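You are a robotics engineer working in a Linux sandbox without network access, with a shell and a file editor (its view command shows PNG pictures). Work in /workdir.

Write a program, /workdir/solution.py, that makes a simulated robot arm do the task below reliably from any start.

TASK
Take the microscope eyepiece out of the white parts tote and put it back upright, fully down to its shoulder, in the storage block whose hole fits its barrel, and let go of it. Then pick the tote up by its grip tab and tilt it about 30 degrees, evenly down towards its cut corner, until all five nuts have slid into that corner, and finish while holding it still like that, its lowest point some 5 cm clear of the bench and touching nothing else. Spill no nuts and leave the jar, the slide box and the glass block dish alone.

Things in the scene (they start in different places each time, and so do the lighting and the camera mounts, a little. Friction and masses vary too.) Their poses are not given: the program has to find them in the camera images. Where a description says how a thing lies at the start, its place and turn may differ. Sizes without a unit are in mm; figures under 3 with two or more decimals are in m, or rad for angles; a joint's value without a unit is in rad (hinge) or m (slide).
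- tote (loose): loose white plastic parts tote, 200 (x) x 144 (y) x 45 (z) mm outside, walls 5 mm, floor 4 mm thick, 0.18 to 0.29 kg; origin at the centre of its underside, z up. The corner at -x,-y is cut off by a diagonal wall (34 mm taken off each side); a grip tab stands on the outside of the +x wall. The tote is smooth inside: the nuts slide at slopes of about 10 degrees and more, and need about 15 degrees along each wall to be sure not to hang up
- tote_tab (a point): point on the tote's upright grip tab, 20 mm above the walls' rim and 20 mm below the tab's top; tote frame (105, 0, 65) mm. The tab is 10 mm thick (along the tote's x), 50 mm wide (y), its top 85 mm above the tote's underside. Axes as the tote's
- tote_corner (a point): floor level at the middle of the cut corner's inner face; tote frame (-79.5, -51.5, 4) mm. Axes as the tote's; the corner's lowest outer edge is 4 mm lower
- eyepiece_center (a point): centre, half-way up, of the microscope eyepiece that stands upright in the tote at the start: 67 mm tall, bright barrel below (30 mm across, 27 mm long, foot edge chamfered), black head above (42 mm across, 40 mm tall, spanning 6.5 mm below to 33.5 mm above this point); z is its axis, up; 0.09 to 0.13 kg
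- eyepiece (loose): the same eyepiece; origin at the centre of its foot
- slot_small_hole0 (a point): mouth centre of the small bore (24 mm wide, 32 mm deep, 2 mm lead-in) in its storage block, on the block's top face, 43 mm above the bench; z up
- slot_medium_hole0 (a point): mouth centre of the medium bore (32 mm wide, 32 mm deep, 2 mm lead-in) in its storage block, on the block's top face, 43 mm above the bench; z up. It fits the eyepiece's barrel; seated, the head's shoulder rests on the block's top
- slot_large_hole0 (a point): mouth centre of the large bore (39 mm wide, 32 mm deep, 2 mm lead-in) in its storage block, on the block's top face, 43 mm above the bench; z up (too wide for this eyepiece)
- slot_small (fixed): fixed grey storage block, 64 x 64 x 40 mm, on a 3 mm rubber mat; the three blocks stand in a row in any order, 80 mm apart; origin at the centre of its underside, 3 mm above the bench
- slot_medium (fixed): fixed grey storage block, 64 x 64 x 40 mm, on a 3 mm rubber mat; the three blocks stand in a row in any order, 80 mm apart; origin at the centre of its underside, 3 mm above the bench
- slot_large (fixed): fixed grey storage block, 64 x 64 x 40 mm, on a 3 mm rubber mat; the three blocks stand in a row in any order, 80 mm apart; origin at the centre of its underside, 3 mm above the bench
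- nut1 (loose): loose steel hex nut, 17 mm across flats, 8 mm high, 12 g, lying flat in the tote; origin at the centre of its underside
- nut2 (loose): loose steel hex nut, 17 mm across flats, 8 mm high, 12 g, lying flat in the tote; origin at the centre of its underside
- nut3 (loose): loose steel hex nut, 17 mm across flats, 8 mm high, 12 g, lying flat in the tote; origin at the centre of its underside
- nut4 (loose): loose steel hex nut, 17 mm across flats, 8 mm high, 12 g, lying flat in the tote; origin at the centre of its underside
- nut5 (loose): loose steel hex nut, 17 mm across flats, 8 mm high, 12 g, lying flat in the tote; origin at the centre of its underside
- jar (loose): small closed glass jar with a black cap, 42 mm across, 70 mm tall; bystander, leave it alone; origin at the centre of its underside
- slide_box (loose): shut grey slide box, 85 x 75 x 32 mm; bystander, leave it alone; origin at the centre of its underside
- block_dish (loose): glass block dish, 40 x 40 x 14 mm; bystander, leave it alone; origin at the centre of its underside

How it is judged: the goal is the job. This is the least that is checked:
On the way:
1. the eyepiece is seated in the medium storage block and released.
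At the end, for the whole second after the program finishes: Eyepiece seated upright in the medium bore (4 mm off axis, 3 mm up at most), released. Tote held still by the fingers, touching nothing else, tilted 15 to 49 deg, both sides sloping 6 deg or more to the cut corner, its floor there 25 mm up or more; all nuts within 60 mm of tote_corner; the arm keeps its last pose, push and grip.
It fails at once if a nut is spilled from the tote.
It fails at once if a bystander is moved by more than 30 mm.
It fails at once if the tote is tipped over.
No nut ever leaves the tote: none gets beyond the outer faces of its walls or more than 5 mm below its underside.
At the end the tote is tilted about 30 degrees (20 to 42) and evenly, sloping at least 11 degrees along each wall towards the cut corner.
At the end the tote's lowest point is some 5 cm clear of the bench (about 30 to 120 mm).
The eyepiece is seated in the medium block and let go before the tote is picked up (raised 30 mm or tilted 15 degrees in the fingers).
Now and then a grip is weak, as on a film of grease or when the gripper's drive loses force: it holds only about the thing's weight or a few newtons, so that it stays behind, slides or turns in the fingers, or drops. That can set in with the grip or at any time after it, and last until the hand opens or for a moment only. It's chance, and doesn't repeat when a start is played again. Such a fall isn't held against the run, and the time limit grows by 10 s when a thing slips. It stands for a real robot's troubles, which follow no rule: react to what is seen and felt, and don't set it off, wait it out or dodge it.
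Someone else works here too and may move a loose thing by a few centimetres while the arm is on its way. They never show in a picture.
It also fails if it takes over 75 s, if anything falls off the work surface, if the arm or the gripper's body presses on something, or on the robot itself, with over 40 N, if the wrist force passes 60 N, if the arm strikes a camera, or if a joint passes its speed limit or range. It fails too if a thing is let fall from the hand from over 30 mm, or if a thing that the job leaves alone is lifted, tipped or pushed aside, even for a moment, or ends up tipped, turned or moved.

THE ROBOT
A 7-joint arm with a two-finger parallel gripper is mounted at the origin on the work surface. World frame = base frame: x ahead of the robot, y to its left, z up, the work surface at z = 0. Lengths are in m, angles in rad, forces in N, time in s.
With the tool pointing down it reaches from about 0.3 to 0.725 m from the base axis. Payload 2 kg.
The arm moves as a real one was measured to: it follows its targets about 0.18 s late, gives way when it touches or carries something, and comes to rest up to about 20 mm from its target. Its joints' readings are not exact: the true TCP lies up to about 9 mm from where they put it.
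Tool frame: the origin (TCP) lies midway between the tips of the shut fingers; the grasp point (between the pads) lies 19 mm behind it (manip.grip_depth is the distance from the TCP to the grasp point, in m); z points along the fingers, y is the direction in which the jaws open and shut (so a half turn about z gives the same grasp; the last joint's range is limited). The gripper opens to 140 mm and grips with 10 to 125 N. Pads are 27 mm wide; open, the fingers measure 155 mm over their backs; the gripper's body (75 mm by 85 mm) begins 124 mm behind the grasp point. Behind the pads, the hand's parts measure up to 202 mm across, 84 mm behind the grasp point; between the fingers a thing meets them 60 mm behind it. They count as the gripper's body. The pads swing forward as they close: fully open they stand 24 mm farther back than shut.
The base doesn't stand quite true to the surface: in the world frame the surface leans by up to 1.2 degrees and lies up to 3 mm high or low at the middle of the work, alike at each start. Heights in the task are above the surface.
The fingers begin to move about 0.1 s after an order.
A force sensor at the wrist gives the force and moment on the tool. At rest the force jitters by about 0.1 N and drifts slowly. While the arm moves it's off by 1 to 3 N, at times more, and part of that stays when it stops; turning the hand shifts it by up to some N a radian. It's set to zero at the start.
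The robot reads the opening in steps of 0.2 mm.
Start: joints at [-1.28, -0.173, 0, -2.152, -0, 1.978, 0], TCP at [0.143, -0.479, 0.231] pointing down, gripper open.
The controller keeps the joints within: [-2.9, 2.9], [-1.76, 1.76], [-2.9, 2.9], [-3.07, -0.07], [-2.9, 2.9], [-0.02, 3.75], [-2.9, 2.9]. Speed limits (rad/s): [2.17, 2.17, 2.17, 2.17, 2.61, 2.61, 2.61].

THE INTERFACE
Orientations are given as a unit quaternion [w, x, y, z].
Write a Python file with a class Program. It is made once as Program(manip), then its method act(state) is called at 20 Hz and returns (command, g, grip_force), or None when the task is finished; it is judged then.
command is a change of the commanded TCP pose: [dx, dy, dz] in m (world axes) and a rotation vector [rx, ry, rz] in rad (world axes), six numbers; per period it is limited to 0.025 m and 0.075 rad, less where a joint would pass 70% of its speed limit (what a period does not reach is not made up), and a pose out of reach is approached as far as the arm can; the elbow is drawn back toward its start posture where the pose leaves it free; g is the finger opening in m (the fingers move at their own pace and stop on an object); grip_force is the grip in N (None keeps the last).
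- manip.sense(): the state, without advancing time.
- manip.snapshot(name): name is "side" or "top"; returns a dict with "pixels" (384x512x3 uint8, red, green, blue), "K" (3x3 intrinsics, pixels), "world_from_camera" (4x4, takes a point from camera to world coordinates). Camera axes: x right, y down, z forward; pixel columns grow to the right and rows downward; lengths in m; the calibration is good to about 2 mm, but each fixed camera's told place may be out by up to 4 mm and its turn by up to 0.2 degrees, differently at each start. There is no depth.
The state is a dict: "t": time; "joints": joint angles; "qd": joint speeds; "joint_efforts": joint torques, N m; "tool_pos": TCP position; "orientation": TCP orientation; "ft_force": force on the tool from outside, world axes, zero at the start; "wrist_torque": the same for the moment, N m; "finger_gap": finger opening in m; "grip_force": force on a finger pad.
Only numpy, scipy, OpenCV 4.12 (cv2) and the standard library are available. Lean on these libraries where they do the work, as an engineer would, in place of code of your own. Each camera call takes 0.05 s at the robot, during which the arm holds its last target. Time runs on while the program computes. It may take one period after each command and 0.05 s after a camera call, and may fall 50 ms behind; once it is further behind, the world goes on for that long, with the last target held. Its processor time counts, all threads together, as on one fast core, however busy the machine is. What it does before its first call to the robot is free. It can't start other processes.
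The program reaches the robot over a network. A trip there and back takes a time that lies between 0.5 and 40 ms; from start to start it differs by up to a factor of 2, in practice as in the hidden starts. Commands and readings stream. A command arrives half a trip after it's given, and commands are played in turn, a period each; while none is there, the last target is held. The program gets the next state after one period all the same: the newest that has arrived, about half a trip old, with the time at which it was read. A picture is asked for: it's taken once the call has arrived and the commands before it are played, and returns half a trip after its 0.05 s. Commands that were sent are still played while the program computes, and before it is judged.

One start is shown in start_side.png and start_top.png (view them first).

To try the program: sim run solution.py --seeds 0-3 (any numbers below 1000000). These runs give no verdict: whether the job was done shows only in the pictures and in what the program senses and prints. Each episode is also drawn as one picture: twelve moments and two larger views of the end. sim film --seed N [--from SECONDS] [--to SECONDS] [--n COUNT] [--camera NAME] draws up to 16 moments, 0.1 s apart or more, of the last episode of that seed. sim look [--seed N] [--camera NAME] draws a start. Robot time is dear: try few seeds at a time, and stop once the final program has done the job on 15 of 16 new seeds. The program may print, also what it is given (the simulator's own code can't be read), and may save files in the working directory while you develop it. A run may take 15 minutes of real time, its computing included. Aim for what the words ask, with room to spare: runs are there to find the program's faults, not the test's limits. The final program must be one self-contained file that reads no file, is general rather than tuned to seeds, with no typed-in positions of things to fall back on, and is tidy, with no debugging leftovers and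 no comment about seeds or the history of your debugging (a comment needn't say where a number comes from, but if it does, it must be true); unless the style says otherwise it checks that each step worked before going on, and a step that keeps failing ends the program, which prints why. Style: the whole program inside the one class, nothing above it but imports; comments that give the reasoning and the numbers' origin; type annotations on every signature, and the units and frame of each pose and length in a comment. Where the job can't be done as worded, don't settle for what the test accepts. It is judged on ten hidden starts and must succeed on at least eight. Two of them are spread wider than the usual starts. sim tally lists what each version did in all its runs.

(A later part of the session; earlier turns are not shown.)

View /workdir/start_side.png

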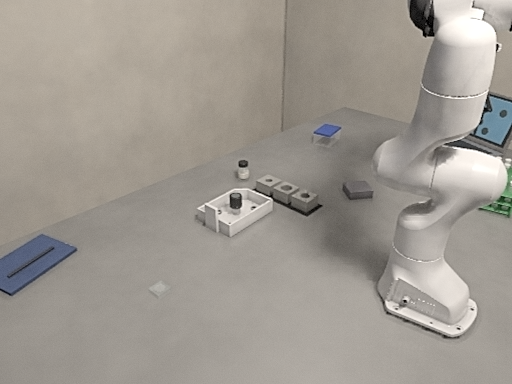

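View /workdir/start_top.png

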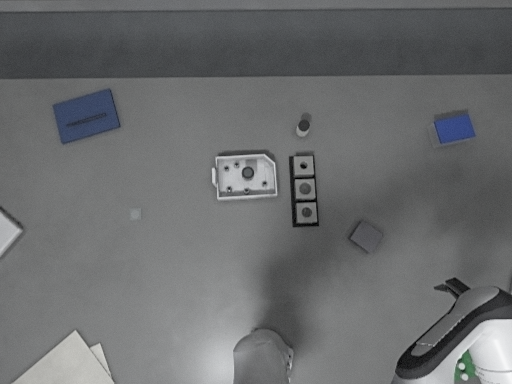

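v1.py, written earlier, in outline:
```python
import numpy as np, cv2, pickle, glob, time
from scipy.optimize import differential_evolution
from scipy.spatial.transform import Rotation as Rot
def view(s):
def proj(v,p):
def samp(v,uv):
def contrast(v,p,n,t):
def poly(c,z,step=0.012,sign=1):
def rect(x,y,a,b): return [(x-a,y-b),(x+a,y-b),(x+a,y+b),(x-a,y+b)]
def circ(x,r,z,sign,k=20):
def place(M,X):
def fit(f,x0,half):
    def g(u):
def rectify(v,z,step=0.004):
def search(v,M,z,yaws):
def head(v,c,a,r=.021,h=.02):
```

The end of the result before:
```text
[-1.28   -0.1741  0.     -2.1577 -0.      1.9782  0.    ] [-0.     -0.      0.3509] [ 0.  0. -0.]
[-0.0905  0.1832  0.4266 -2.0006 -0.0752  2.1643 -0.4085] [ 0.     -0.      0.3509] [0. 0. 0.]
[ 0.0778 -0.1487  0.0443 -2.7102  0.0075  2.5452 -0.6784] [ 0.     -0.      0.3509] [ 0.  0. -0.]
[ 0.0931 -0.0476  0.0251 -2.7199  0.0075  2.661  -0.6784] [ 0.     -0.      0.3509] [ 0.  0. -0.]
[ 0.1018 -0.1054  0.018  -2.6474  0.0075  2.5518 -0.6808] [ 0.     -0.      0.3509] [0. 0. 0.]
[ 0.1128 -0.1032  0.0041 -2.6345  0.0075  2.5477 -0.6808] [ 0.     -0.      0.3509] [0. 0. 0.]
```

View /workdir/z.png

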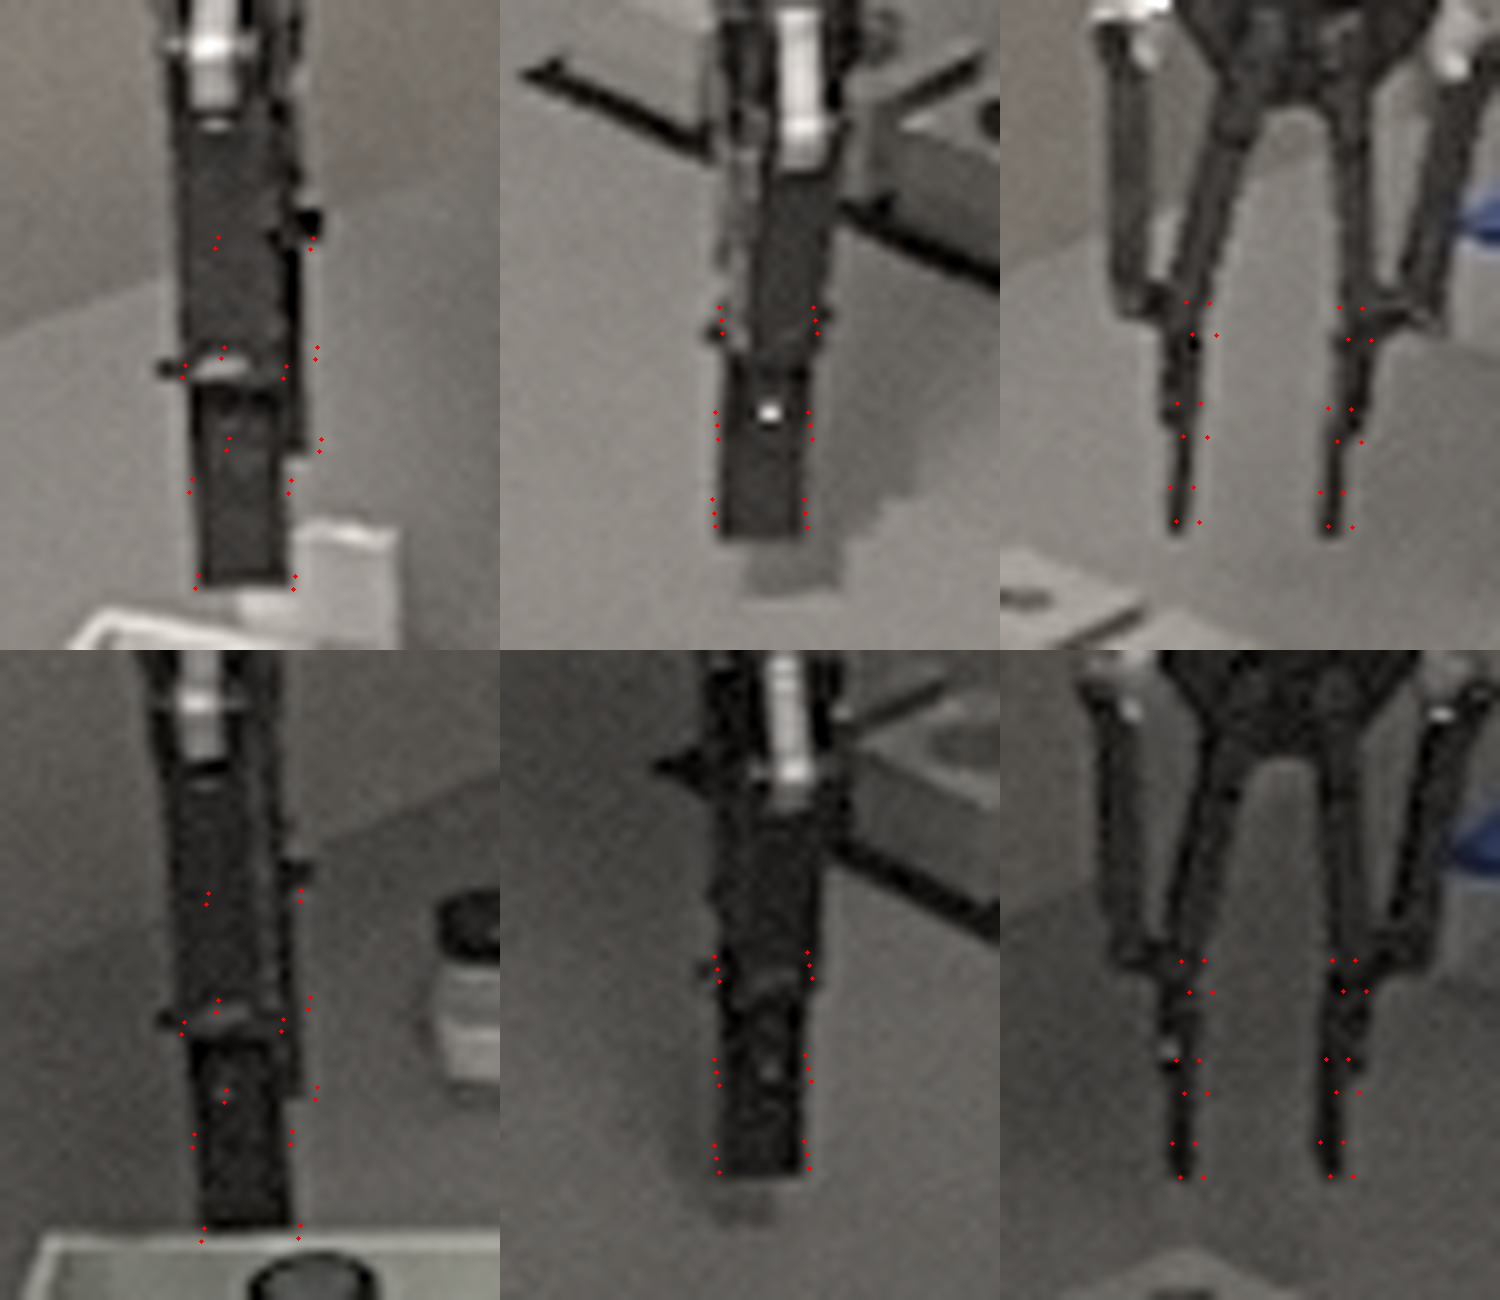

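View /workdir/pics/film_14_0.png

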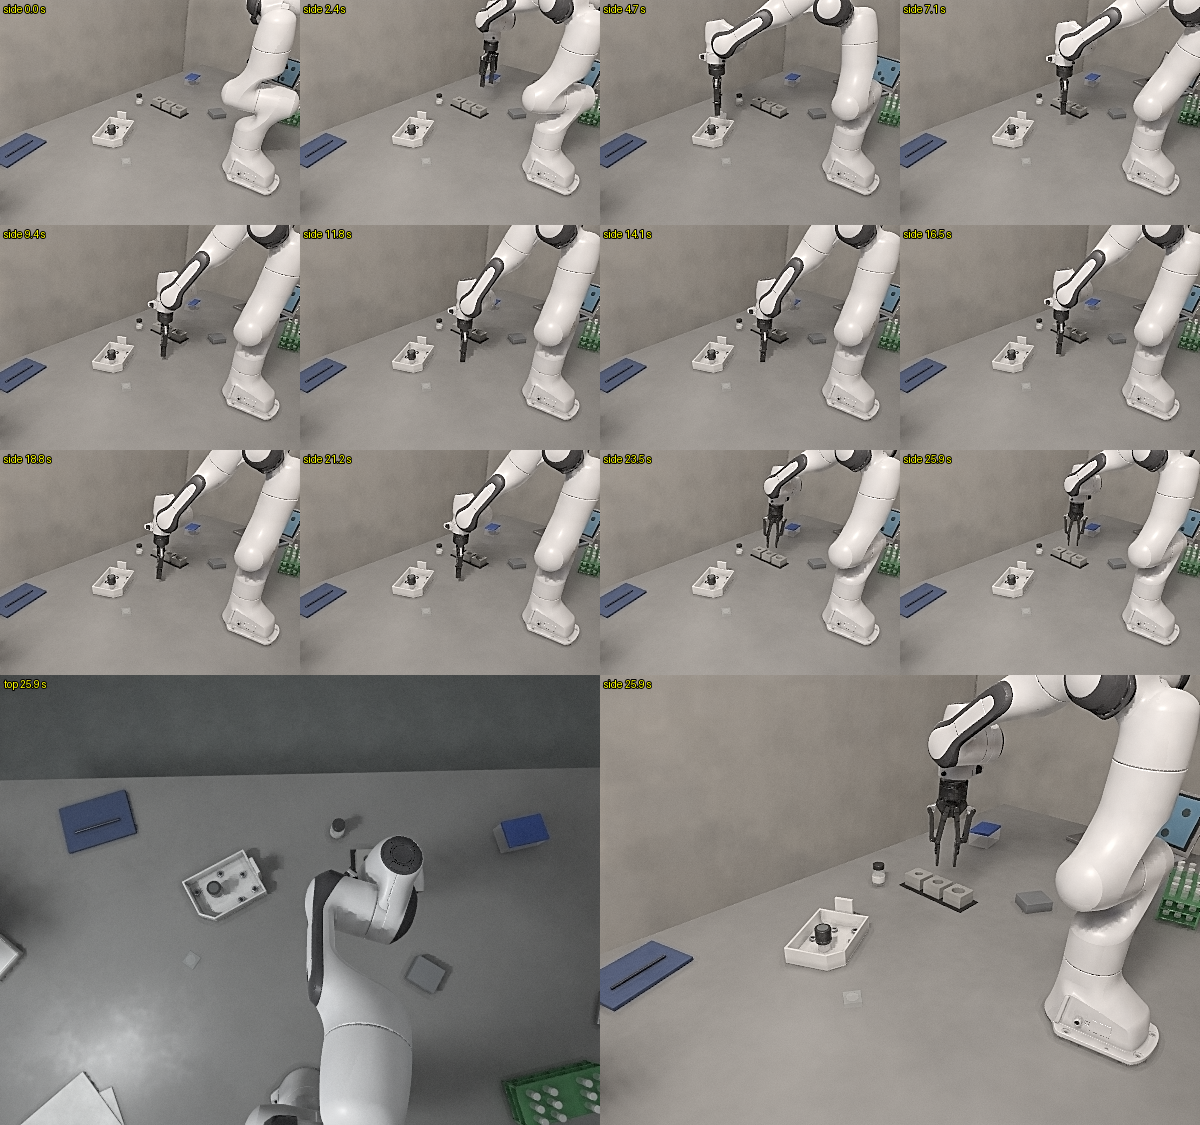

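```bash
cd /workdir; cat > k2.py <<'E'
from v1 import *
exec(open('k1.py').read().split('L,P=')[0])
Q0=np.array([0,-.173,0,-2.152,0,1.978,0])
def ik(p,R):
    q=np.tile(Q0,(len(p),1)); q[:,0]=np.arctan2(p[:,1],p[:,0])
    for i in range(25):
        T=fk(q); tcp=T[:,6,:3,3]+.3509*T[:,6,:3,2]
        e=np.c_[p-tcp,(R*Rot.from_matrix(T[:,6,:3,:3]).inv()).as_rotvec()]
        z=T[:,:,:3,2]; J=np.concatenate([np.cross(z,tcp[:,None]-T[:,:,:3,3]),z],2).transpose(0,2,1)
        n=np.zeros_like(q); n[:,2]=-.3*q[:,2]
        d=n+(J.transpose(0,2,1)@np.linalg.solve(J@J.transpose(0,2,1)+1e-3*np.eye(6),(e-(J@n[...,None])[...,0])[...,None]))[...,0]
        q+=d/np.maximum(1,np.abs(d).max(1)/.5)[:,None]
    return q,T,np.linalg.norm(e,axis=1)
eye=np.array([.29,.04,1.2])
np.set_printoptions(precision=0,linewidth=250)
yaws=np.radians(np.arange(0,360,15)); print('          ',np.degrees(yaws))
for c in [(.45,0),(.55,0.),(.45,.1),(.55,.1),(.6,.1),(.45,.2),(.55,.2),(.45,.3),(.55,.3)]:
    Rt=Rot.from_euler('z',yaws[:,None])*Rot.from_rotvec(np.radians(30)*np.array([1,-1,0])/2**.5)
    o=np.array([*c,.11]); p=o+Rt.apply([.105,0,.053]); R=Rt*Rot.from_euler('xz',[np.pi,np.pi/2])
    q,T,e=ik(p,R)
    def pt(k,l): return T[:,k,:3,3]+T[:,k,:3,:3]@np.array(l,float)
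    caps=[(pt(1,[0,0,0]),pt(2,[0,0,0]),.07),(pt(3,[0,0,0]),pt(4,[0,0,-.22]),.07),(pt(4,[0,.06,-.2]),pt(4,[0,.09,0]),.045),(pt(4,[0,.08,0]),pt(4,[0,0,0]),.055),(pt(6,[0,0,-.05]),pt(6,[0,0,.2]),.05),(pt(6,[0,0,.2]),pt(6,[0,0,.29]),.04)]
    Z=np.stack([o+Rt.apply(np.array(k)/1e3) for k in[(-80,-52,10),(-10,-58,10),(-86,20,10)]],1)
    d=Z-eye; d/=np.linalg.norm(d,axis=-1,keepdims=True); m=np.full(Z.shape[:2],9.)
    for a,b,r in caps:
        for u in np.linspace(0,1,6): m=np.minimum(m,np.linalg.norm(np.cross((a+u*(b-a)-eye)[:,None],d),axis=-1)-r)
    m[e>.002]=-.999
    print(c); print(m.T*1e3)
E
python3 k2.py
```

```text
           [  0.  15.  30.  45.  60.  75.  90. 105. 120. 135. 150. 165. 180. 195. 210. 225. 240. 255. 270. 285. 300. 315. 330. 345.]
(0.45, 0)
[[-22. -25. -35. -29. -27. -11.   1.   4.  14.  30.  22.  14.   6.  -2.  -5.  -7.  -5.  -0.   9.  22.  36.  20. -27. -33.]
 [-35. -22. -21. -22. -35. -29. -21.  -4.   3.  -1.  -7. -16. -24. -32. -37. -34. -35. -31. -21. -12.  -0.   9.  10. -29.]
 [ 10.   3.  -9. -25. -33. -24. -31. -20.   1.  27.  54.  62.  55.  49.  43.  41.  41.  45.  52.  63.  77.  52.   8.   5.]]
(0.55, 0.0)
[[-24. -23. -33. -31. -28. -20. -26. -23. -11.   5.  20.   5.  -8. -15. -29. -32. -34. -32. -22.  -3.  24. -15. -44. -31.]
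 [-28. -22. -20. -18. -32. -36. -23. -17. -23. -18. -11. -20. -29. -37. -41. -40. -39. -39. -42. -30.  -8.  14. -22. -48.]
 [  9.   4.  -6. -24. -27. -44. -59. -40. -14.  11.  36.  58.  45.  33.  23.  17.  12.  13.  20.  37.  61.  21.  -9.   7.]]
(0.45, 0.1)
[[-42. -31. -24. -22.  -8.   5.   1.   3.  13.  27.  44.  34.  24.  15.   8.  -1.  -6.  -8.  -9.  -4.   4.  17.  13. -31.]
 [-28. -47. -33. -39. -31. -21.  -6.   4.  -1.   4.   9.   1.  -6. -13. -22. -31. -37. -37. -36. -34. -25. -16.  -4.   7.]
 [-18. -19. -28. -39. -22. -23. -30. -19.   2.  26.  51.  77.  73.  64.  56.  50.  43.  40.  39.  42.  48.  58.  35. -16.]]
(0.55, 0.1)
[[-36. -39. -30. -28. -13. -21. -26. -21.  -9.   7.  25.  27.  12.  -3. -14. -25. -31. -38. -37. -29. -14.  11. -27. -40.]
 [-47. -34. -30. -40. -33. -30. -14. -19. -24. -19.  -5.  -6. -16. -26. -34. -36. -42. -34. -40. -48. -38. -18.   5. -25.]
 [-15. -14. -23. -36. -30. -47. -57. -36. -10.  15.  39.  62.  65.  50.  37.  28.  18.  12.  11.  15.  27.  48.  -5. -23.]]
(0.6, 0.1)
[[-33. -31. -39. -24. -19. -28. -31. -24.  -9.   6.  22.  26.   8. -10. -24. -33. -41. -46. -46. -40. -21.   4. -44. -26.]
 [-35. -39. -41. -28. -43. -31. -16. -18. -24. -22. -10.  -9. -21. -31. -34. -29. -32. -26. -28. -34. -45. -19.  -3. -40.]
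 [-11. -12. -17. -33. -26. -49. -63. -38. -10.  16.  39.  60.  62.  44.  29.  18.   5.  -2.  -5.  -1.  15.  39. -19. -20.]]
(0.45, 0.2)
[[-41. -37. -13.  -2.   9.   5.  -2.   0.  10.  23.  40.  54.  42.  29.  16.   4.  -5. -15. -21. -26. -23. -17.  -5.  -4.]
 [  1. -33. -44. -20. -10.  -4.   7.  -2.  -7.  -3.   9.  14.   6.  -3. -12. -21. -29. -37. -49. -38. -49. -40. -32. -16.]
 [-48. -31. -35. -27. -13. -27. -33. -20.   2.  25.  50.  73.  92.  80.  68.  55.  45.  37.  28.  24.  23.  27.  37.   5.]]
(0.55, 0.2)
[[-31. -15. -13. -11. -12. -23. -26. -20.  -7.  10.  27.  44.  32.  15.  -3. -18. -25. -41. -44. -42. -44. -30.  -3. -44.]
 [-35. -42. -19. -24. -18. -16. -10. -21. -26. -20.  -6.   6.  -5. -16. -26. -37. -33. -34. -30. -31. -36. -47. -29.  -1.]
 [-30. -35. -38. -32. -28. -51. -55. -33.  -8.  18.  43.  66.  85.  68.  51.  36.  23.  11.   4.  -1.   0.  10.  24. -39.]]
(0.45, 0.3)
[[-30. -46. -21.   6.  11.  -2.  -7.  -3.   7.  21.  37.  54.  61.  45.  29.  11.  -6. -21. -29. -41. -49. -48. -43. -25.]
 [-23. -18. -50. -30.  -4.  12.   2. -10. -14. -10.   3.  20.  15.   4.  -7. -19. -29. -35. -31. -35. -28. -31. -37. -43.]
 [-31. -29. -21. -15. -13. -34. -37. -21.   2.  26.  50.  73.  94.  97.  81.  65.  48.  32.  21.   9.   2.  -2.   1.  14.]]
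(0.55, 0.3)
[[ -42.  -12.    5.    0.  -15.  -25.  -26.  -18. -999. -999. -999.   49.   51.   33.   14.   -7.  -28.  -38.  -43.  -33.  -30.  -33.  -28.  -33.]
 [ -23.  -54.  -25.   -4.   -4.   -4.  -11.  -19. -999. -999. -999.   12.    5.   -8.  -20.  -34.  -33.  -23.  -22.  -19.  -17.  -20.  -34.  -32.]
 [ -37.  -29.  -31.  -23.  -33.  -55.  -55.  -34. -999. -999. -999.   71.   90.   84.   67.   47.   27.   11.   -3.  -13.  -21.  -21.   -6.  -17.]]
```

```bash
cd /workdir; cat > base.py <<'E'
from collections import deque
import cv2, numpy as np
from scipy.optimize import differential_evolution
from scipy.spatial.transform import Rotation as Rot

class Program:
    DT=0.05
    UP=np.array([0.,0,1])
    OUT=np.array([(-66,-72),(100,-72),(100,72),(-100,72),(-100,-38)])/1e3
    INN=np.array([(-64,-67),(95,-67),(95,67),(-95,67),(-95,-36)])/1e3
    def __init__(s,manip):
        s.manip=manip; s.job=s.run(); s.opening=.14; s.force=60.
        s.tote_edges=np.concatenate([s.poly(s.OUT,.045),s.poly(s.INN,.045,sign=-1),s.poly(s.rect(.105,0,.005,.025),.085,.008)])
    def note(s,*a): pass
    def act(s,st):
        s.state=st; s.pos=np.array(st['tool_pos']); s.rot=Rot.from_quat(st['orientation'],scalar_first=True); s.f=np.array(st['ft_force'])
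        try: next(s.job)
        except StopIteration: return None
        except RuntimeError as e: print('stop',e); return None
        return s.servo(),s.opening,s.force
    def reset(s):
        s.ref_p,s.ref_r=s.pos.copy(),s.rot; s.sent_p,s.sent_r=s.pos.copy(),s.rot
        s.exp_p,s.exp_r=s.pos.copy(),s.rot; s.q=deque([(s.ref_p,s.ref_r)]*3,maxlen=3); s.trim=np.zeros(6); s.axes=np.ones(6); s.push=np.zeros(6)
    def servo(s):
        p,r=s.q[0]; s.q.append((s.ref_p.copy(),s.ref_r))
        step=np.r_[p-s.exp_p,(r*s.exp_r.inv()).as_rotvec()]/3
        s.exp_p=s.exp_p+step[:3]; s.exp_r=Rot.from_rotvec(step[3:])*s.exp_r
        e=np.r_[s.exp_p-s.pos,(s.exp_r*s.rot.inv()).as_rotvec()]
        lim=np.repeat([.005,.02],3); e=np.clip(e,-lim,lim)
        slow=1/(1+(np.linalg.norm(step[:3])/.005)**2+(np.linalg.norm(step[3:])/.015)**2)
        s.trim=np.clip(s.trim+4*s.DT*slow*e*s.axes,-6*lim,6*lim)
        s.push=np.where(s.axes>0,.5*slow*e,s.push)
        o=s.trim+s.push
        c=np.r_[s.ref_p+o[:3]-s.sent_p,(Rot.from_rotvec(o[3:])*s.ref_r*s.sent_r.inv()).as_rotvec()]
        c/=max(1,np.linalg.norm(c[:3])/.024,np.linalg.norm(c[3:])/.072)
        s.sent_p=s.sent_p+c[:3]; s.sent_r=Rot.from_rotvec(c[3:])*s.sent_r
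        return c
    def wait(s,T):
        for _ in range(round(T/s.DT)): yield
    def move(s,p,r=None,v=.27,w=.85,limit=15):
        p0,r0=s.ref_p.copy(),s.ref_r; r=r0 if r is None else r; rv=(r*r0.inv()).as_rotvec()
        q7=s.state['joints'][6]+np.arctan2(p[1],p[0])-np.arctan2(p0[1],p0[0])-rv[2]
        if abs(q7)>2.9 and abs(rv[2])>1: rv*=1-2*np.pi/np.linalg.norm(rv)
        n=int(np.ceil((.25+max(np.linalg.norm(p-p0)/v,np.linalg.norm(rv)/w))/s.DT)); f0=s.f.copy()
        for i in range(1,n+1):
            u=i/n; u=u*u*(3-2*u); s.ref_p=p0+u*(p-p0); s.ref_r=Rot.from_rotvec(u*rv)*r0
            yield
            if np.linalg.norm(s.f-f0)>limit: s.note('bump',s.f-f0); s.ref_p=s.pos.copy(); return False
        return True
    def settle(s,tol=.001,T=1.5):
        good=0
        for i in range(round(T/s.DT)):
            yield
            good=good+1 if np.linalg.norm(s.pos-s.ref_p)<tol and (s.rot*s.ref_r.inv()).magnitude()<8*tol else 0
            if good>=3: break
        s.note('settle',i,(s.pos-s.ref_p)*1e3,np.degrees((s.rot*s.ref_r.inv()).as_rotvec()))
    # vision
    def look(s,name):
        sh=s.manip.snapshot(name); g=cv2.cvtColor(sh['pixels'],cv2.COLOR_RGB2GRAY).astype(np.float32)+10
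        T=sh['world_from_camera']
        return dict(name=name,img=cv2.GaussianBlur(g,(0,0),.6)/cv2.blur(g,(41,41)),M=sh['K']@T[:3,:3].T,told=T[:3,3],raw=sh['pixels'])
    def eye(s,v): return v['told']+s.shift[v['name']]
    def proj(s,v,p):
        h=(p-s.eye(v))@v['M'].T; return h[...,:2]/h[...,2:]
    def samp(s,v,uv): return cv2.remap(v['img'],uv.astype(np.float32),None,cv2.INTER_LINEAR,borderMode=cv2.BORDER_REPLICATE)
    def poly(s,c,z,step=.012,sign=1):
        out=[]
        for a,b in zip(c,np.roll(c,-1,0)):
            L=np.linalg.norm(b-a); t=(b-a)/L; k=max(1,round(L/step))
            out+=[[[*(a+u*(b-a)),z],[sign*t[1],-sign*t[0],0],[*t,0]] for u in (np.arange(k)+.5)/k]
        return np.array(out)
    def rect(s,x,y,a,b): return np.array([(x-a,y-b),(x+a,y-b),(x+a,y+b),(x-a,y+b)])
    def circ(s,x,r,z):
        a=np.arange(20)*np.pi/10; return s.poly(np.c_[x+r*np.cos(a),r*np.sin(a)],z,1,-1)
    def cyl(s,v,pose,r=.021,z0=.027,z1=.067):
        d=pose[1].inv().apply(s.eye(v)-pose[0])-[0,0,(z0+z1)/2]; u=np.cross(s.UP,d); u/=np.linalg.norm(u); w=np.cross(u,s.UP); out=[]
        for th in (np.arange(24)+.5)*np.pi/12:
            n=np.cos(th)*u+np.sin(th)*w; out.append([r*n+s.UP*(z0 if np.sin(th)*d[2]>0 else z1),-n,np.cross(s.UP,n)])
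        out+=[[k*r*u+z*s.UP,-k*u,s.UP] for k in(1,-1) for z in np.linspace(z0,z1,6)[1:-1]]
        return np.array(out)
    def score(s,v,E,P,R):
        p,n,t=(E[:,k]@R.transpose(0,2,1) for k in range(3)); p=p+P[:,None]
        uv=s.proj(v,p); d=(s.proj(v,p+1e-3*t)-uv)[...,::-1]*[1,-1]
        d*=(.7*np.sign(((s.proj(v,p+1e-3*n)-uv)*d).sum(-1))/(np.linalg.norm(d,axis=-1)+1e-9))[...,None]
        c=s.samp(v,uv-d)-s.samp(v,uv+d); return (c/np.sqrt(np.abs(c)+.05)).mean(1)
    def fit(s,pairs,pose,span,pop=12):
        span=np.array(span,float); B=np.diag(span)[span>0] if span.ndim==1 else span
        def cost(u):
            d=u.T@B; R=(Rot.from_rotvec(d[:,3:])*pose[1]).as_matrix()
            return -np.mean([s.score(v,E,pose[0]+d[:,:3],R) for v,E in pairs],0)
        r=differential_evolution(cost,[(-1,1)]*len(B),x0=np.zeros(len(B)),vectorized=True,updating='deferred',polish=False,popsize=pop,maxiter=35,tol=.003,rng=0)
        d=r.x@B; return (pose[0]+d[:3],Rot.from_rotvec(d[3:])*pose[1]),-r.fun
    def search(s,v,E,z,yaws):
        xs=np.arange(.15,.95,.004); ys=np.arange(-.6,.6,.004)
        I=s.samp(v,s.proj(v,np.stack(np.broadcast_arrays(xs[None],ys[:,None],z+E[0,0,2]),-1)))
        I=cv2.GaussianBlur(np.tanh((I-cv2.GaussianBlur(I,(0,0),2.5))/.2),(0,0),.8); out=[]
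        for a in yaws:
            R=Rot.from_euler('z',a,degrees=True); T=np.zeros((73,73),np.float32)
            for k in(1,-1):
                ij=np.rint(R.apply(E[:,0]-k*.004*E[:,1])[:,:2]/.004+36).astype(int); np.add.at(T,(ij[:,1],ij[:,0]),k)
            _,m,_,(i,j)=cv2.minMaxLoc(cv2.matchTemplate(I,T,cv2.TM_CCORR)); out.append((m,(np.array([xs[i+36],ys[j+36],z]),R)))
        return max(out,key=lambda o:o[0])[1]
    def find_blocks(s,top):
        xs=(-.08,0,.08); SQ=np.concatenate([s.poly(s.rect(x,0,.032,.032),.043,.008) for x in xs])
        b=s.search(top,SQ,0,range(-90,90,5)); b,sc=s.fit([(top,SQ)],b,[.008,.008,0,0,0,.07])
        rr=np.arange(.009,.023,.001)
        rad=[rr[np.argmax([s.score(top,s.circ(x,r,.043),b[0][None],b[1].as_matrix()[None])[0] for r in rr])] for x in xs]
        rank=np.argsort(np.argsort(rad)); s.note('radii',np.array(rad)*1e3,sc)
        E=np.concatenate([SQ]+[s.circ(x,(.0125,.0165,.02)[k],.043) for x,k in zip(xs,rank)])
        o=np.array([xs[list(rank).index(1)],0,.043]); E[:,0]-=o
        return (b[0]+b[1].apply(o),b[1]),E
    def find_tote(s,top,side,z):
        E=s.tote_edges; p,r=s.search(top,E[E[:,0,2]<.05],z,range(0,360,5))
        t,sc=max((s.fit([(top,E)],(p,r*Rot.from_euler('z',k)),[.008,.008,0,0,0,.07]) for k in(0,np.pi)),key=lambda o:o[1])
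        t,sc2=s.fit([(top,E),(side,E)],t,[.005,.005,.012,0,0,.02]); s.note('tote',t[0]*1e3,t[1].as_euler('zyx',True),sc,sc2); return t
    def down(s,yaw): return Rot.from_euler('xz',[np.pi,yaw])
    def facing(s,side,p):
        d=p-s.eye(side); return s.down(np.arctan2(d[1],d[0]))
    def finger_edges(s):
        g=s.state['finger_gap']/2; out=[]
        for k in(1,-1):
            out+=[[[0,k*g,-z],[0,k,0],[0,0,1]] for z in np.arange(0,.06,.006)]
            out+=[[[0,k*(g+.007),-z],[0,-k,0],[0,0,1]] for z in np.arange(0,.027,.003)]
            out+=[[[-.0135,k*(g+y),0],[0,0,-1],[0,1,0]] for y in(.003,.0035,.004)]
        return np.array(out,float)
    def run(s):
        s.reset(); s.shift={'top':np.zeros(3),'side':np.zeros(3)}
        top,side=s.look('top'),s.look('side'); hole,BE=s.find_blocks(top); yield
        s.opening=.042; r=s.facing(side,hole[0])
        yield from s.move(hole[0]+[0,0,.065],r); yield from s.settle(.002)
        sv=s.look('side'); yield
        hand=(s.pos.copy(),s.rot); FE=s.finger_edges()
        yield from s.move(hole[0]+[0,0,.022],v=.1)
        f0=s.f.copy()
        while s.f[2]-f0[2]<4 and s.ref_p[2]>.01: s.ref_p=s.ref_p-[0,0,.0015]; yield
        z=s.pos[2]; s.note('touch',s.pos*1e3)
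        s.ref_p=s.pos.copy()
        yield from s.move(s.pos+[0,0,.08],limit=99)
        seen,sc=s.fit([(sv,FE)],hand,[.025,.025,0,0,0,0],pop=30); s.shift['side']=hand[0]-seen[0]
        hole=(np.r_[hole[0][:2],z],hole[1]); ht,_=s.fit([(top,BE)],hole,[.006,.006,0,0,0,.02])
        hole,sc2=s.fit([(side,BE)],ht,[.025,.025,0,0,0,0],pop=25); s.shift['top']=hole[0]-ht[0]
        s.note('shift',s.shift['side']*1e3,s.shift['top']*1e3,sc,sc2,'hole',hole[0]*1e3)
        tote=s.find_tote(top,side,z-.043)
        e=(tote[0]+[0,0,.004],Rot.identity())
        e,sc=s.fit([(top,s.cyl(top,e))],e,[.08,.08,0,0,0,0],pop=150)
        e2,sc2=s.fit([(side,s.cyl(side,e))],e,[.03,.03,0,0,0,0],pop=30); s.note('eye',e[0]*1e3,(e2[0]-e[0])*1e3,sc,sc2)
        yield
        yield from s.move(e[0]+[0,0,.105],s.facing(side,e[0])); yield from s.settle(.002)
        sv=s.look('side'); yield
        seen,sc=s.fit([(sv,s.finger_edges())],(s.pos,s.rot),[.01,.01,0,0,0,0]); s.note('hand off',(seen[0]-s.pos)*1e3,sc)
        e3,sc=s.fit([(sv,s.cyl(sv,e))],e,[.06,.06,0,0,0,0],pop=80); s.note('eye again',(e3[0]-e2[0])*1e3,sc)
        if np.linalg.norm(e3[0]-e2[0])>.005:
            e=e3; s.note('MOVED'); yield from s.move(e[0]+[0,0,.105])
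        s.opening=.072
        yield from s.move(e[0]+[0,0,.044],v=.08,limit=6); yield from s.settle()
        s.axes[:]=0
        for g in np.arange(.072,.03,-.005): s.opening=g; yield
        s.opening=0; yield from s.wait(.3); s.axes[:]=1
        s.note('grip',s.state['finger_gap'],s.state['grip_force'],s.f)
        foot=s.rot.inv().apply(e[0]-s.pos); foot[1]=0; rel=s.rot.inv()
        yield from s.move(s.ref_p+[0,0,.097],v=.15)
        r=s.facing(side,hole[0]); aim=hole[0]-r.apply(foot)
        yield from s.move(aim+[0,0,.058],r)
        yield from s.move(aim+[0,0,.015],v=.12); yield from s.settle()
        sv=s.look('side'); yield
        e=(s.pos+s.rot.apply(foot),Rot.identity()); C=s.cyl(sv,e)[:24]
        e3,sc=s.fit([(sv,C)],e,[np.r_[s.rot.apply([0,.005,0]),0,0,0],[0,0,.02,0,0,0]]); s.note('in hand',s.rot.inv().apply(e3[0]-e[0])*1e3,sc,s.state['finger_gap'])
        f0=s.f.copy()
        for i in range(100):
            df=s.f-f0
            if s.pos[2]<aim[2]+.003: s.axes[:]=0
            if df[2]>10: break
            s.ref_p=s.ref_p-[0,0,.0012]
            if not s.axes[0]: s.ref_p[:2]+=.0001*df[:2]
            yield
        s.note('insert',i,(s.pos-aim)*1e3,df,s.rot.inv().apply(s.pos-aim)*1e3)
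        yield from s.wait(.2); s.look('side'); s.opening=.065; yield from s.wait(.4)
        s.ref_p=s.pos.copy(); s.axes[:]=1
        yield from s.move(s.pos+[0,0,.07],limit=99)
        yield from s.move(np.array([.3,-.33,.2])); yield from s.wait(.2)
        top,side=s.look('top'),s.look('side'); tote=s.find_tote(top,side,tote[0][2]); yield
        tab=tote[0]+tote[1].apply([.105,0,.052]); yaw=tote[1].as_euler('zyx')[0]
        wrap=lambda a:(a+np.pi)%(2*np.pi)-np.pi
        dy=wrap(np.radians(160)-yaw); az=np.arctan2(tab[1],tab[0])
        k=min((1,-1),key=lambda k:max(abs(q:=wrap(az-yaw-k*np.pi/2)),abs(q-dy+.2-az)))
        r=s.down(yaw+k*np.pi/2); s.opening=.05; s.force=100.
        yield from s.move(tab+[0,0,.07],r); yield from s.settle(.002)
        sv=s.look('side'); t2,sc=s.fit([(sv,s.tote_edges)],tote,[.05,.05,0,0,0,.3],pop=60); s.note('tote again',(t2[0]-tote[0])*1e3,np.degrees((t2[1]*tote[1].inv()).as_rotvec()),sc); yield
        yield from s.move(tab,v=.08,limit=6); yield from s.settle()
        s.axes[:]=0
        for g in np.arange(.05,0,-.005): s.opening=g; yield
        s.opening=0; yield from s.wait(.3); s.axes[:]=1
        s.note('grip',s.state['finger_gap'],s.state['grip_force'],s.f,s.state['joints'])
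        rel=s.rot.inv()*tote[1]; o=s.rot.inv().apply(tote[0]-s.pos)
        def check():
            sv=s.look('side'); tv=s.look('top'); t=(s.pos+s.rot.apply(o),s.rot*rel)
            t2,sc=s.fit([(sv,s.tote_edges),(tv,s.tote_edges)],t,[.008,.008,.012,.12,.12,.06]); s.note('held',(t2[0]-t[0])*1e3,np.degrees((t[1].inv()*t2[1]).as_rotvec()),sc,s.state['finger_gap'],s.f,s.state['wrist_torque'])
            s.keep(t2,sv,tv)
        yield from s.move(s.ref_p+[0,0,.095],v=.1); yield from s.wait(.3); check(); yield
        Rz=Rot.from_euler('z',np.radians(160)); c=np.array([.48,.2,.09])
        R=Rz*rel.inv(); yield from s.move(c-R.apply(o),R,v=.15,w=.8)
        Rt=Rz*Rot.from_rotvec(np.radians(30)*np.array([1,-1,0])/2**.5); R=Rt*rel.inv()
        yield from s.move(c+[0,0,.017]-R.apply(o),R,v=.15,w=.25); yield from s.wait(1); check(); yield
    def keep(s,*a): pass
E
cat > wrap.txt <<'E'

import pickle, time as _t
_P=Program
class Program(_P):
    def __init__(s,m):
        np.set_printoptions(precision=2,suppress=True,linewidth=200)
        s._L=[]; s._V=[]; s._K=[]; super().__init__(m)
    def note(s,*a): print('%.2f'%s.state['t'],*[('%.4g'%x if isinstance(x,float) else x) for x in a])
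    def keep(s,*a): s._K.append((a,dict(s.shift)))
    def look(s,n):
        v=super().look(n); s._V.append((v,s.state,dict(s.shift))); return v
    def act(s,st):
        o=None
        try:
            o=super().act(st); s._L.append(dict(st,ref=s.ref_p.copy(),trim=s.trim.copy(),op=s.opening)); return o
        finally:
            if o is None:
                fn='d/r%d.pkl'%(_t.time_ns()//1000%10**10); print(fn); pickle.dump((s._L,s._V,s._K),open(fn,'wb'))
E
cat base.py wrap.txt > dev.py; sim run dev.py --seeds 0-3
```

```text
seed 0: ran (37.35 s, 0.48 s of it while the program computed)
  peaks (forces smoothed over 0.04 s; joint_speed as a share of its limit): {'wrist_N': 12.1, 'joint_speed': 0.48}
  printed:
    0.00 radii [20. 16. 12.] 0.5644
    3.28 settle 17 [ 0.55  0.06 -1.08] [-0.48  0.11 -0.05]
    5.05 touch [ 568.94 -195.45   42.17]
    5.60 shift [  3.45 -10.74   0.  ] [-7.32 -4.91  0.  ] 0.5751 0.3737 hole [ 563.4  -201.02   42.17]
    5.60 tote [571.01 218.09  -6.97] [-61.47   0.    -0.  ] 0.4155 0.3358
    5.60 eye [562.75 242.01  -2.97] [-0.13 -3.5   0.  ] 0.5559 0.5279
    8.65 settle 17 [ 0.68  1.08 -0.3 ] [-0.29 -0.13  0.27]
    8.77 hand off [-2.96 -4.59  0.  ] 0.6592
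    8.77 eye again [ 1.07 -0.71  0.  ] 0.524
    10.12 settle 5 [ 0.5   0.82 -0.17] [-0.04  0.08 -0.25]
    10.87 grip 0.03855 61.02 [-0.7  -0.09  1.78]
    15.82 settle 29 [0.24 1.78 0.4 ] [ 0.3  -0.12  0.38]
    15.94 in hand [ 0.   -2.54  0.12] 0.4321 0.03855
    18.24 insert 46 [ -0.73   0.84 -26.05] [-3.22  1.34 10.29] [-1.03 -0.01 26.05]
    21.06 tote [571.16 217.91  -7.09] [-61.38   0.    -0.  ] 0.4166 0.3204
    24.52 settle 16 [ 0.14 -0.28 -0.59] [-0.31  0.08  0.2 ]
    24.52 tote again [-0.64 -1.07  0.  ] [0.   0.   0.24] 0.2657
    26.58 settle 13 [ 0.45 -0.16  0.06] [ 0.    0.02 -0.01]
    27.38 grip 0.006878 98.65 [-1.29 -0.41  2.46] [ 0.13  0.42  0.07 -1.88 -0.04  2.3  -0.27]
    28.88 held [-5.31  3.25  0.75] [-0.84  0.59  1.73] 0.2181 0.006878 [-1.35 -0.9  -3.24] [-0.46 -0.13  0.02]
    35.78 held [-7.97  5.13 -0.54] [-2.28 -1.41  2.91] 0.1429 0.006697 [ 0.39 -0.32 -3.77] [ 0.81 -1.38  0.02]
    d/r7413879855.pkl
seed 1: ran (35.41 s, 0.48 s of it while the program computed)
  peaks (forces smoothed over 0.04 s; joint_speed as a share of its limit): {'wrist_N': 12.5, 'joint_speed': 0.5}
  printed:
    0.00 radii [16. 20. 12.] 0.6421
    2.88 settle 16 [ 1.44  0.88 -0.61] [0.09 0.01 0.09]
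    4.64 touch [ 412.67 -177.28   41.43]
    5.19 shift [ 1.78 -6.08  0.  ] [  2.46 -12.95   0.  ] 0.5556 0.4226 hole [ 416.52 -190.99   41.43]
    5.19 tote [586.63 154.08  -7.74] [-138.39    0.     -0.  ] 0.4159 0.3601
    5.19 eye [588.41 156.88  -3.74] [ 0.94 -1.31  0.  ] 0.5334 0.6181
    8.65 settle 29 [2.38 0.49 1.31] [-0.21 -0.16 -0.54]
    8.77 hand off [ 0.82 -2.82  0.  ] 0.5683
    8.77 eye again [ 0.12 -0.35  0.  ] 0.624
    11.02 settle 23 [0.62 0.42 0.58] [ 0.04 -0.15  0.01]
    11.77 grip 0.03873 61.32 [0.09 0.16 1.98]
    16.52 settle 29 [ 1.56 -0.91 -0.53] [-0.14 -0.16  0.01]
    16.63 in hand [ 0.01 -2.13 -3.99] 0.3572 0.03873
    18.93 insert 46 [ -1.1    2.15 -28.04] [-3.38  1.47 10.58] [-2.27 -0.28 28.05]
    21.35 tote [586.29 154.07  -7.66] [-138.38    0.     -0.  ] 0.4177 0.348
    24.74 settle 22 [ 0.41 -0.32 -1.56] [ 0.04  0.12 -0.16]
    24.74 tote again [-0.15 -0.26  0.  ] [ 0.    0.   -0.08] 0.2868
    26.36 settle 4 [0.56 0.13 0.22] [-0.   0.1 -0. ]
    27.16 grip 0.006878 98.7 [0.14 0.46 3.26] [ 0.05  0.12  0.11 -2.33 -0.03  2.45  1.03]
    28.66 held [-3.96  2.12  0.37] [-0.32 -0.15  0.5 ] 0.2039 0.006878 [ 0.43  0.07 -3.21] [-0.25  0.18  0.  ]
    33.85 held [-7.57  3.45  0.42] [ 0.62 -0.84  2.42] 0.171 0.006878 [ 0.32  0.03 -3.15] [ 0.83 -1.37  0.03]
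    d/r7412384207.pkl
seed 2: ran (32.85 s, 0.52 s of it while the program computed)
  peaks (forces smoothed over 0.04 s; joint_speed as a share of its limit): {'wrist_N': 10.61, 'joint_speed': 0.27}
  printed:
    0.00 radii [16. 20. 12.] 0.554
    2.88 settle 16 [0.08 0.24 0.22] [-0.11 -0.03  0.01]
    4.69 touch [ 479.59 -252.94   42.89]
    5.24 shift [-12.4   -2.38   0.  ] [-9.68  1.77  0.  ] 0.674 0.4272 hole [ 471.45 -251.45   42.89]
    5.24 tote [542.22  23.44  -3.16] [157.45   0.    -0.  ] 0.4571 0.3749
    5.24 eye [557.87  12.68   0.84] [-0.27 -2.52  0.  ] 0.5666 0.5206
    7.66 settle 16 [1.03 1.69 0.08] [-0.02 -0.12  0.09]
    7.78 hand off [-0.66  0.    0.  ] 0.6925
    7.78 eye again [-0.9   0.58  0.  ] 0.5618
    9.03 settle 3 [ 0.46  0.17 -0.18] [ 0.1   0.16 -0.02]
    9.78 grip 0.03855 60.93 [-0.   -0.02  1.37]
    14.12 settle 29 [2.07 0.37 0.5 ] [ 0.07 -0.26  0.13]
    14.24 in hand [ 0.   -2.17 -0.59] 0.4732 0.03855
    15.59 insert 27 [ 3.09 -0.84  0.52] [-1.72  0.83 10.39] [ 2.44 -2.08 -0.48]
    18.02 tote [542.26  23.51  -3.47] [157.54   0.    -0.  ] 0.4578 0.3621
    21.82 settle 14 [-0.21  0.41  0.6 ] [ 0.   -0.06  0.01]
    21.82 tote again [-0.27  0.12  0.  ] [ 0.    0.   -0.31] 0.2019
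    23.90 settle 13 [ 0.71  0.27 -0.26] [0.04 0.06 0.15]
    24.70 grip 0.006516 99.62 [-0.27 -0.06  1.17] [ 0.09 -0.06  0.05 -2.55  0.    2.49 -1.04]
    26.20 held [-5.57  5.87 -2.72] [ 0.1  -0.6   1.66] 0.1998 0.006516 [-0.18 -0.02 -3.4 ] [-0.04  0.15  0.01]
    31.29 held [-7.94  7.97 -4.63] [-0.39 -1.67  2.72] 0.1295 0.006335 [-0.27 -0.14 -3.22] [ 0.65 -1.36  0.03]
    d/r7410409179.pkl
seed 3: ran (37.43 s, 0.44 s of it while the program computed)
  peaks (forces smoothed over 0.04 s; joint_speed as a share of its limit): {'wrist_N': 10.94, 'joint_speed': 0.49}
  printed:
    0.00 radii [20. 12. 16.] 0.7017
    4.24 settle 29 [ 1.97 -1.22  1.72] [-0.03 -0.03 -0.01]
    6.08 touch [610.15 -91.85  40.79]
    6.62 shift [-9.46  6.19  0.  ] [-6.11  3.85  0.  ] 0.5689 0.4779 hole [604.65 -88.63  40.79]
    6.62 tote [603.03  90.68  -5.63] [-14.9   0.   -0. ] 0.4397 0.3618
    6.62 eye [582.6   90.17  -1.63] [ 1.63 -1.56  0.  ] 0.6029 0.5726
    8.47 settle 12 [ 0.48 -1.35  1.38] [ 0.39 -0.   -0.41]
    8.60 hand off [-3.67  6.56  0.  ] 0.6648
    8.60 eye again [ 0.05 -0.19  0.  ] 0.5768
    11.15 settle 29 [ 1.19 -1.17 -0.09] [-0.34 -0.13 -0.01]
    11.90 grip 0.03873 61.19 [-0.04 -0.13 -0.64]
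    15.90 settle 29 [-1.35  0.58  0.04] [ 0.25 -0.1  -0.03]
    16.03 in hand [-0.01 -1.99 -2.15] 0.4617 0.03873
    17.43 insert 28 [ 4.76  0.94 -0.99] [-1.75  0.54 10.29] [ 2.59 -4.09  1.05]
    20.61 tote [602.71  91.04  -5.33] [-14.93   0.    -0.  ] 0.4207 0.3325
    24.22 settle 18 [ 0.08 -0.39 -0.77] [-0.59  0.1  -0.11]
    24.22 tote again [1.02 0.44 0.  ] [ 0.    0.   -0.23] 0.2465
    25.82 settle 4 [0.14 0.03 0.68] [ 0.02  0.06 -0.  ]
    26.62 grip 0.006516 98.71 [-0.44 -0.21  1.21] [ 0.04  0.63  0.06 -1.52 -0.04  2.16  1.95]
    28.12 held [-1.23 -1.85 -1.6 ] [-0.5  -0.16  1.89] 0.1228 0.006516 [ 0.24 -0.44 -3.81] [-0.09 -0.36 -0.01]
    35.84 held [ 4.88  7.98 -8.41] [ 5.07 -4.01  0.24] 0.09578 0.006516 [-0.17 -0.32 -3.21] [ 0.58 -1.37  0.03]
    d/r7414374054.pkl
seed 0 drawn, picture: /workdir/pics/film_18_0.png
seed 1 drawn, picture: /workdir/pics/film_18_1.png
seed 2 drawn, picture: /workdir/pics/film_18_2.png
seed 3 drawn, picture: /workdir/pics/film_18_3.png
4 run
```

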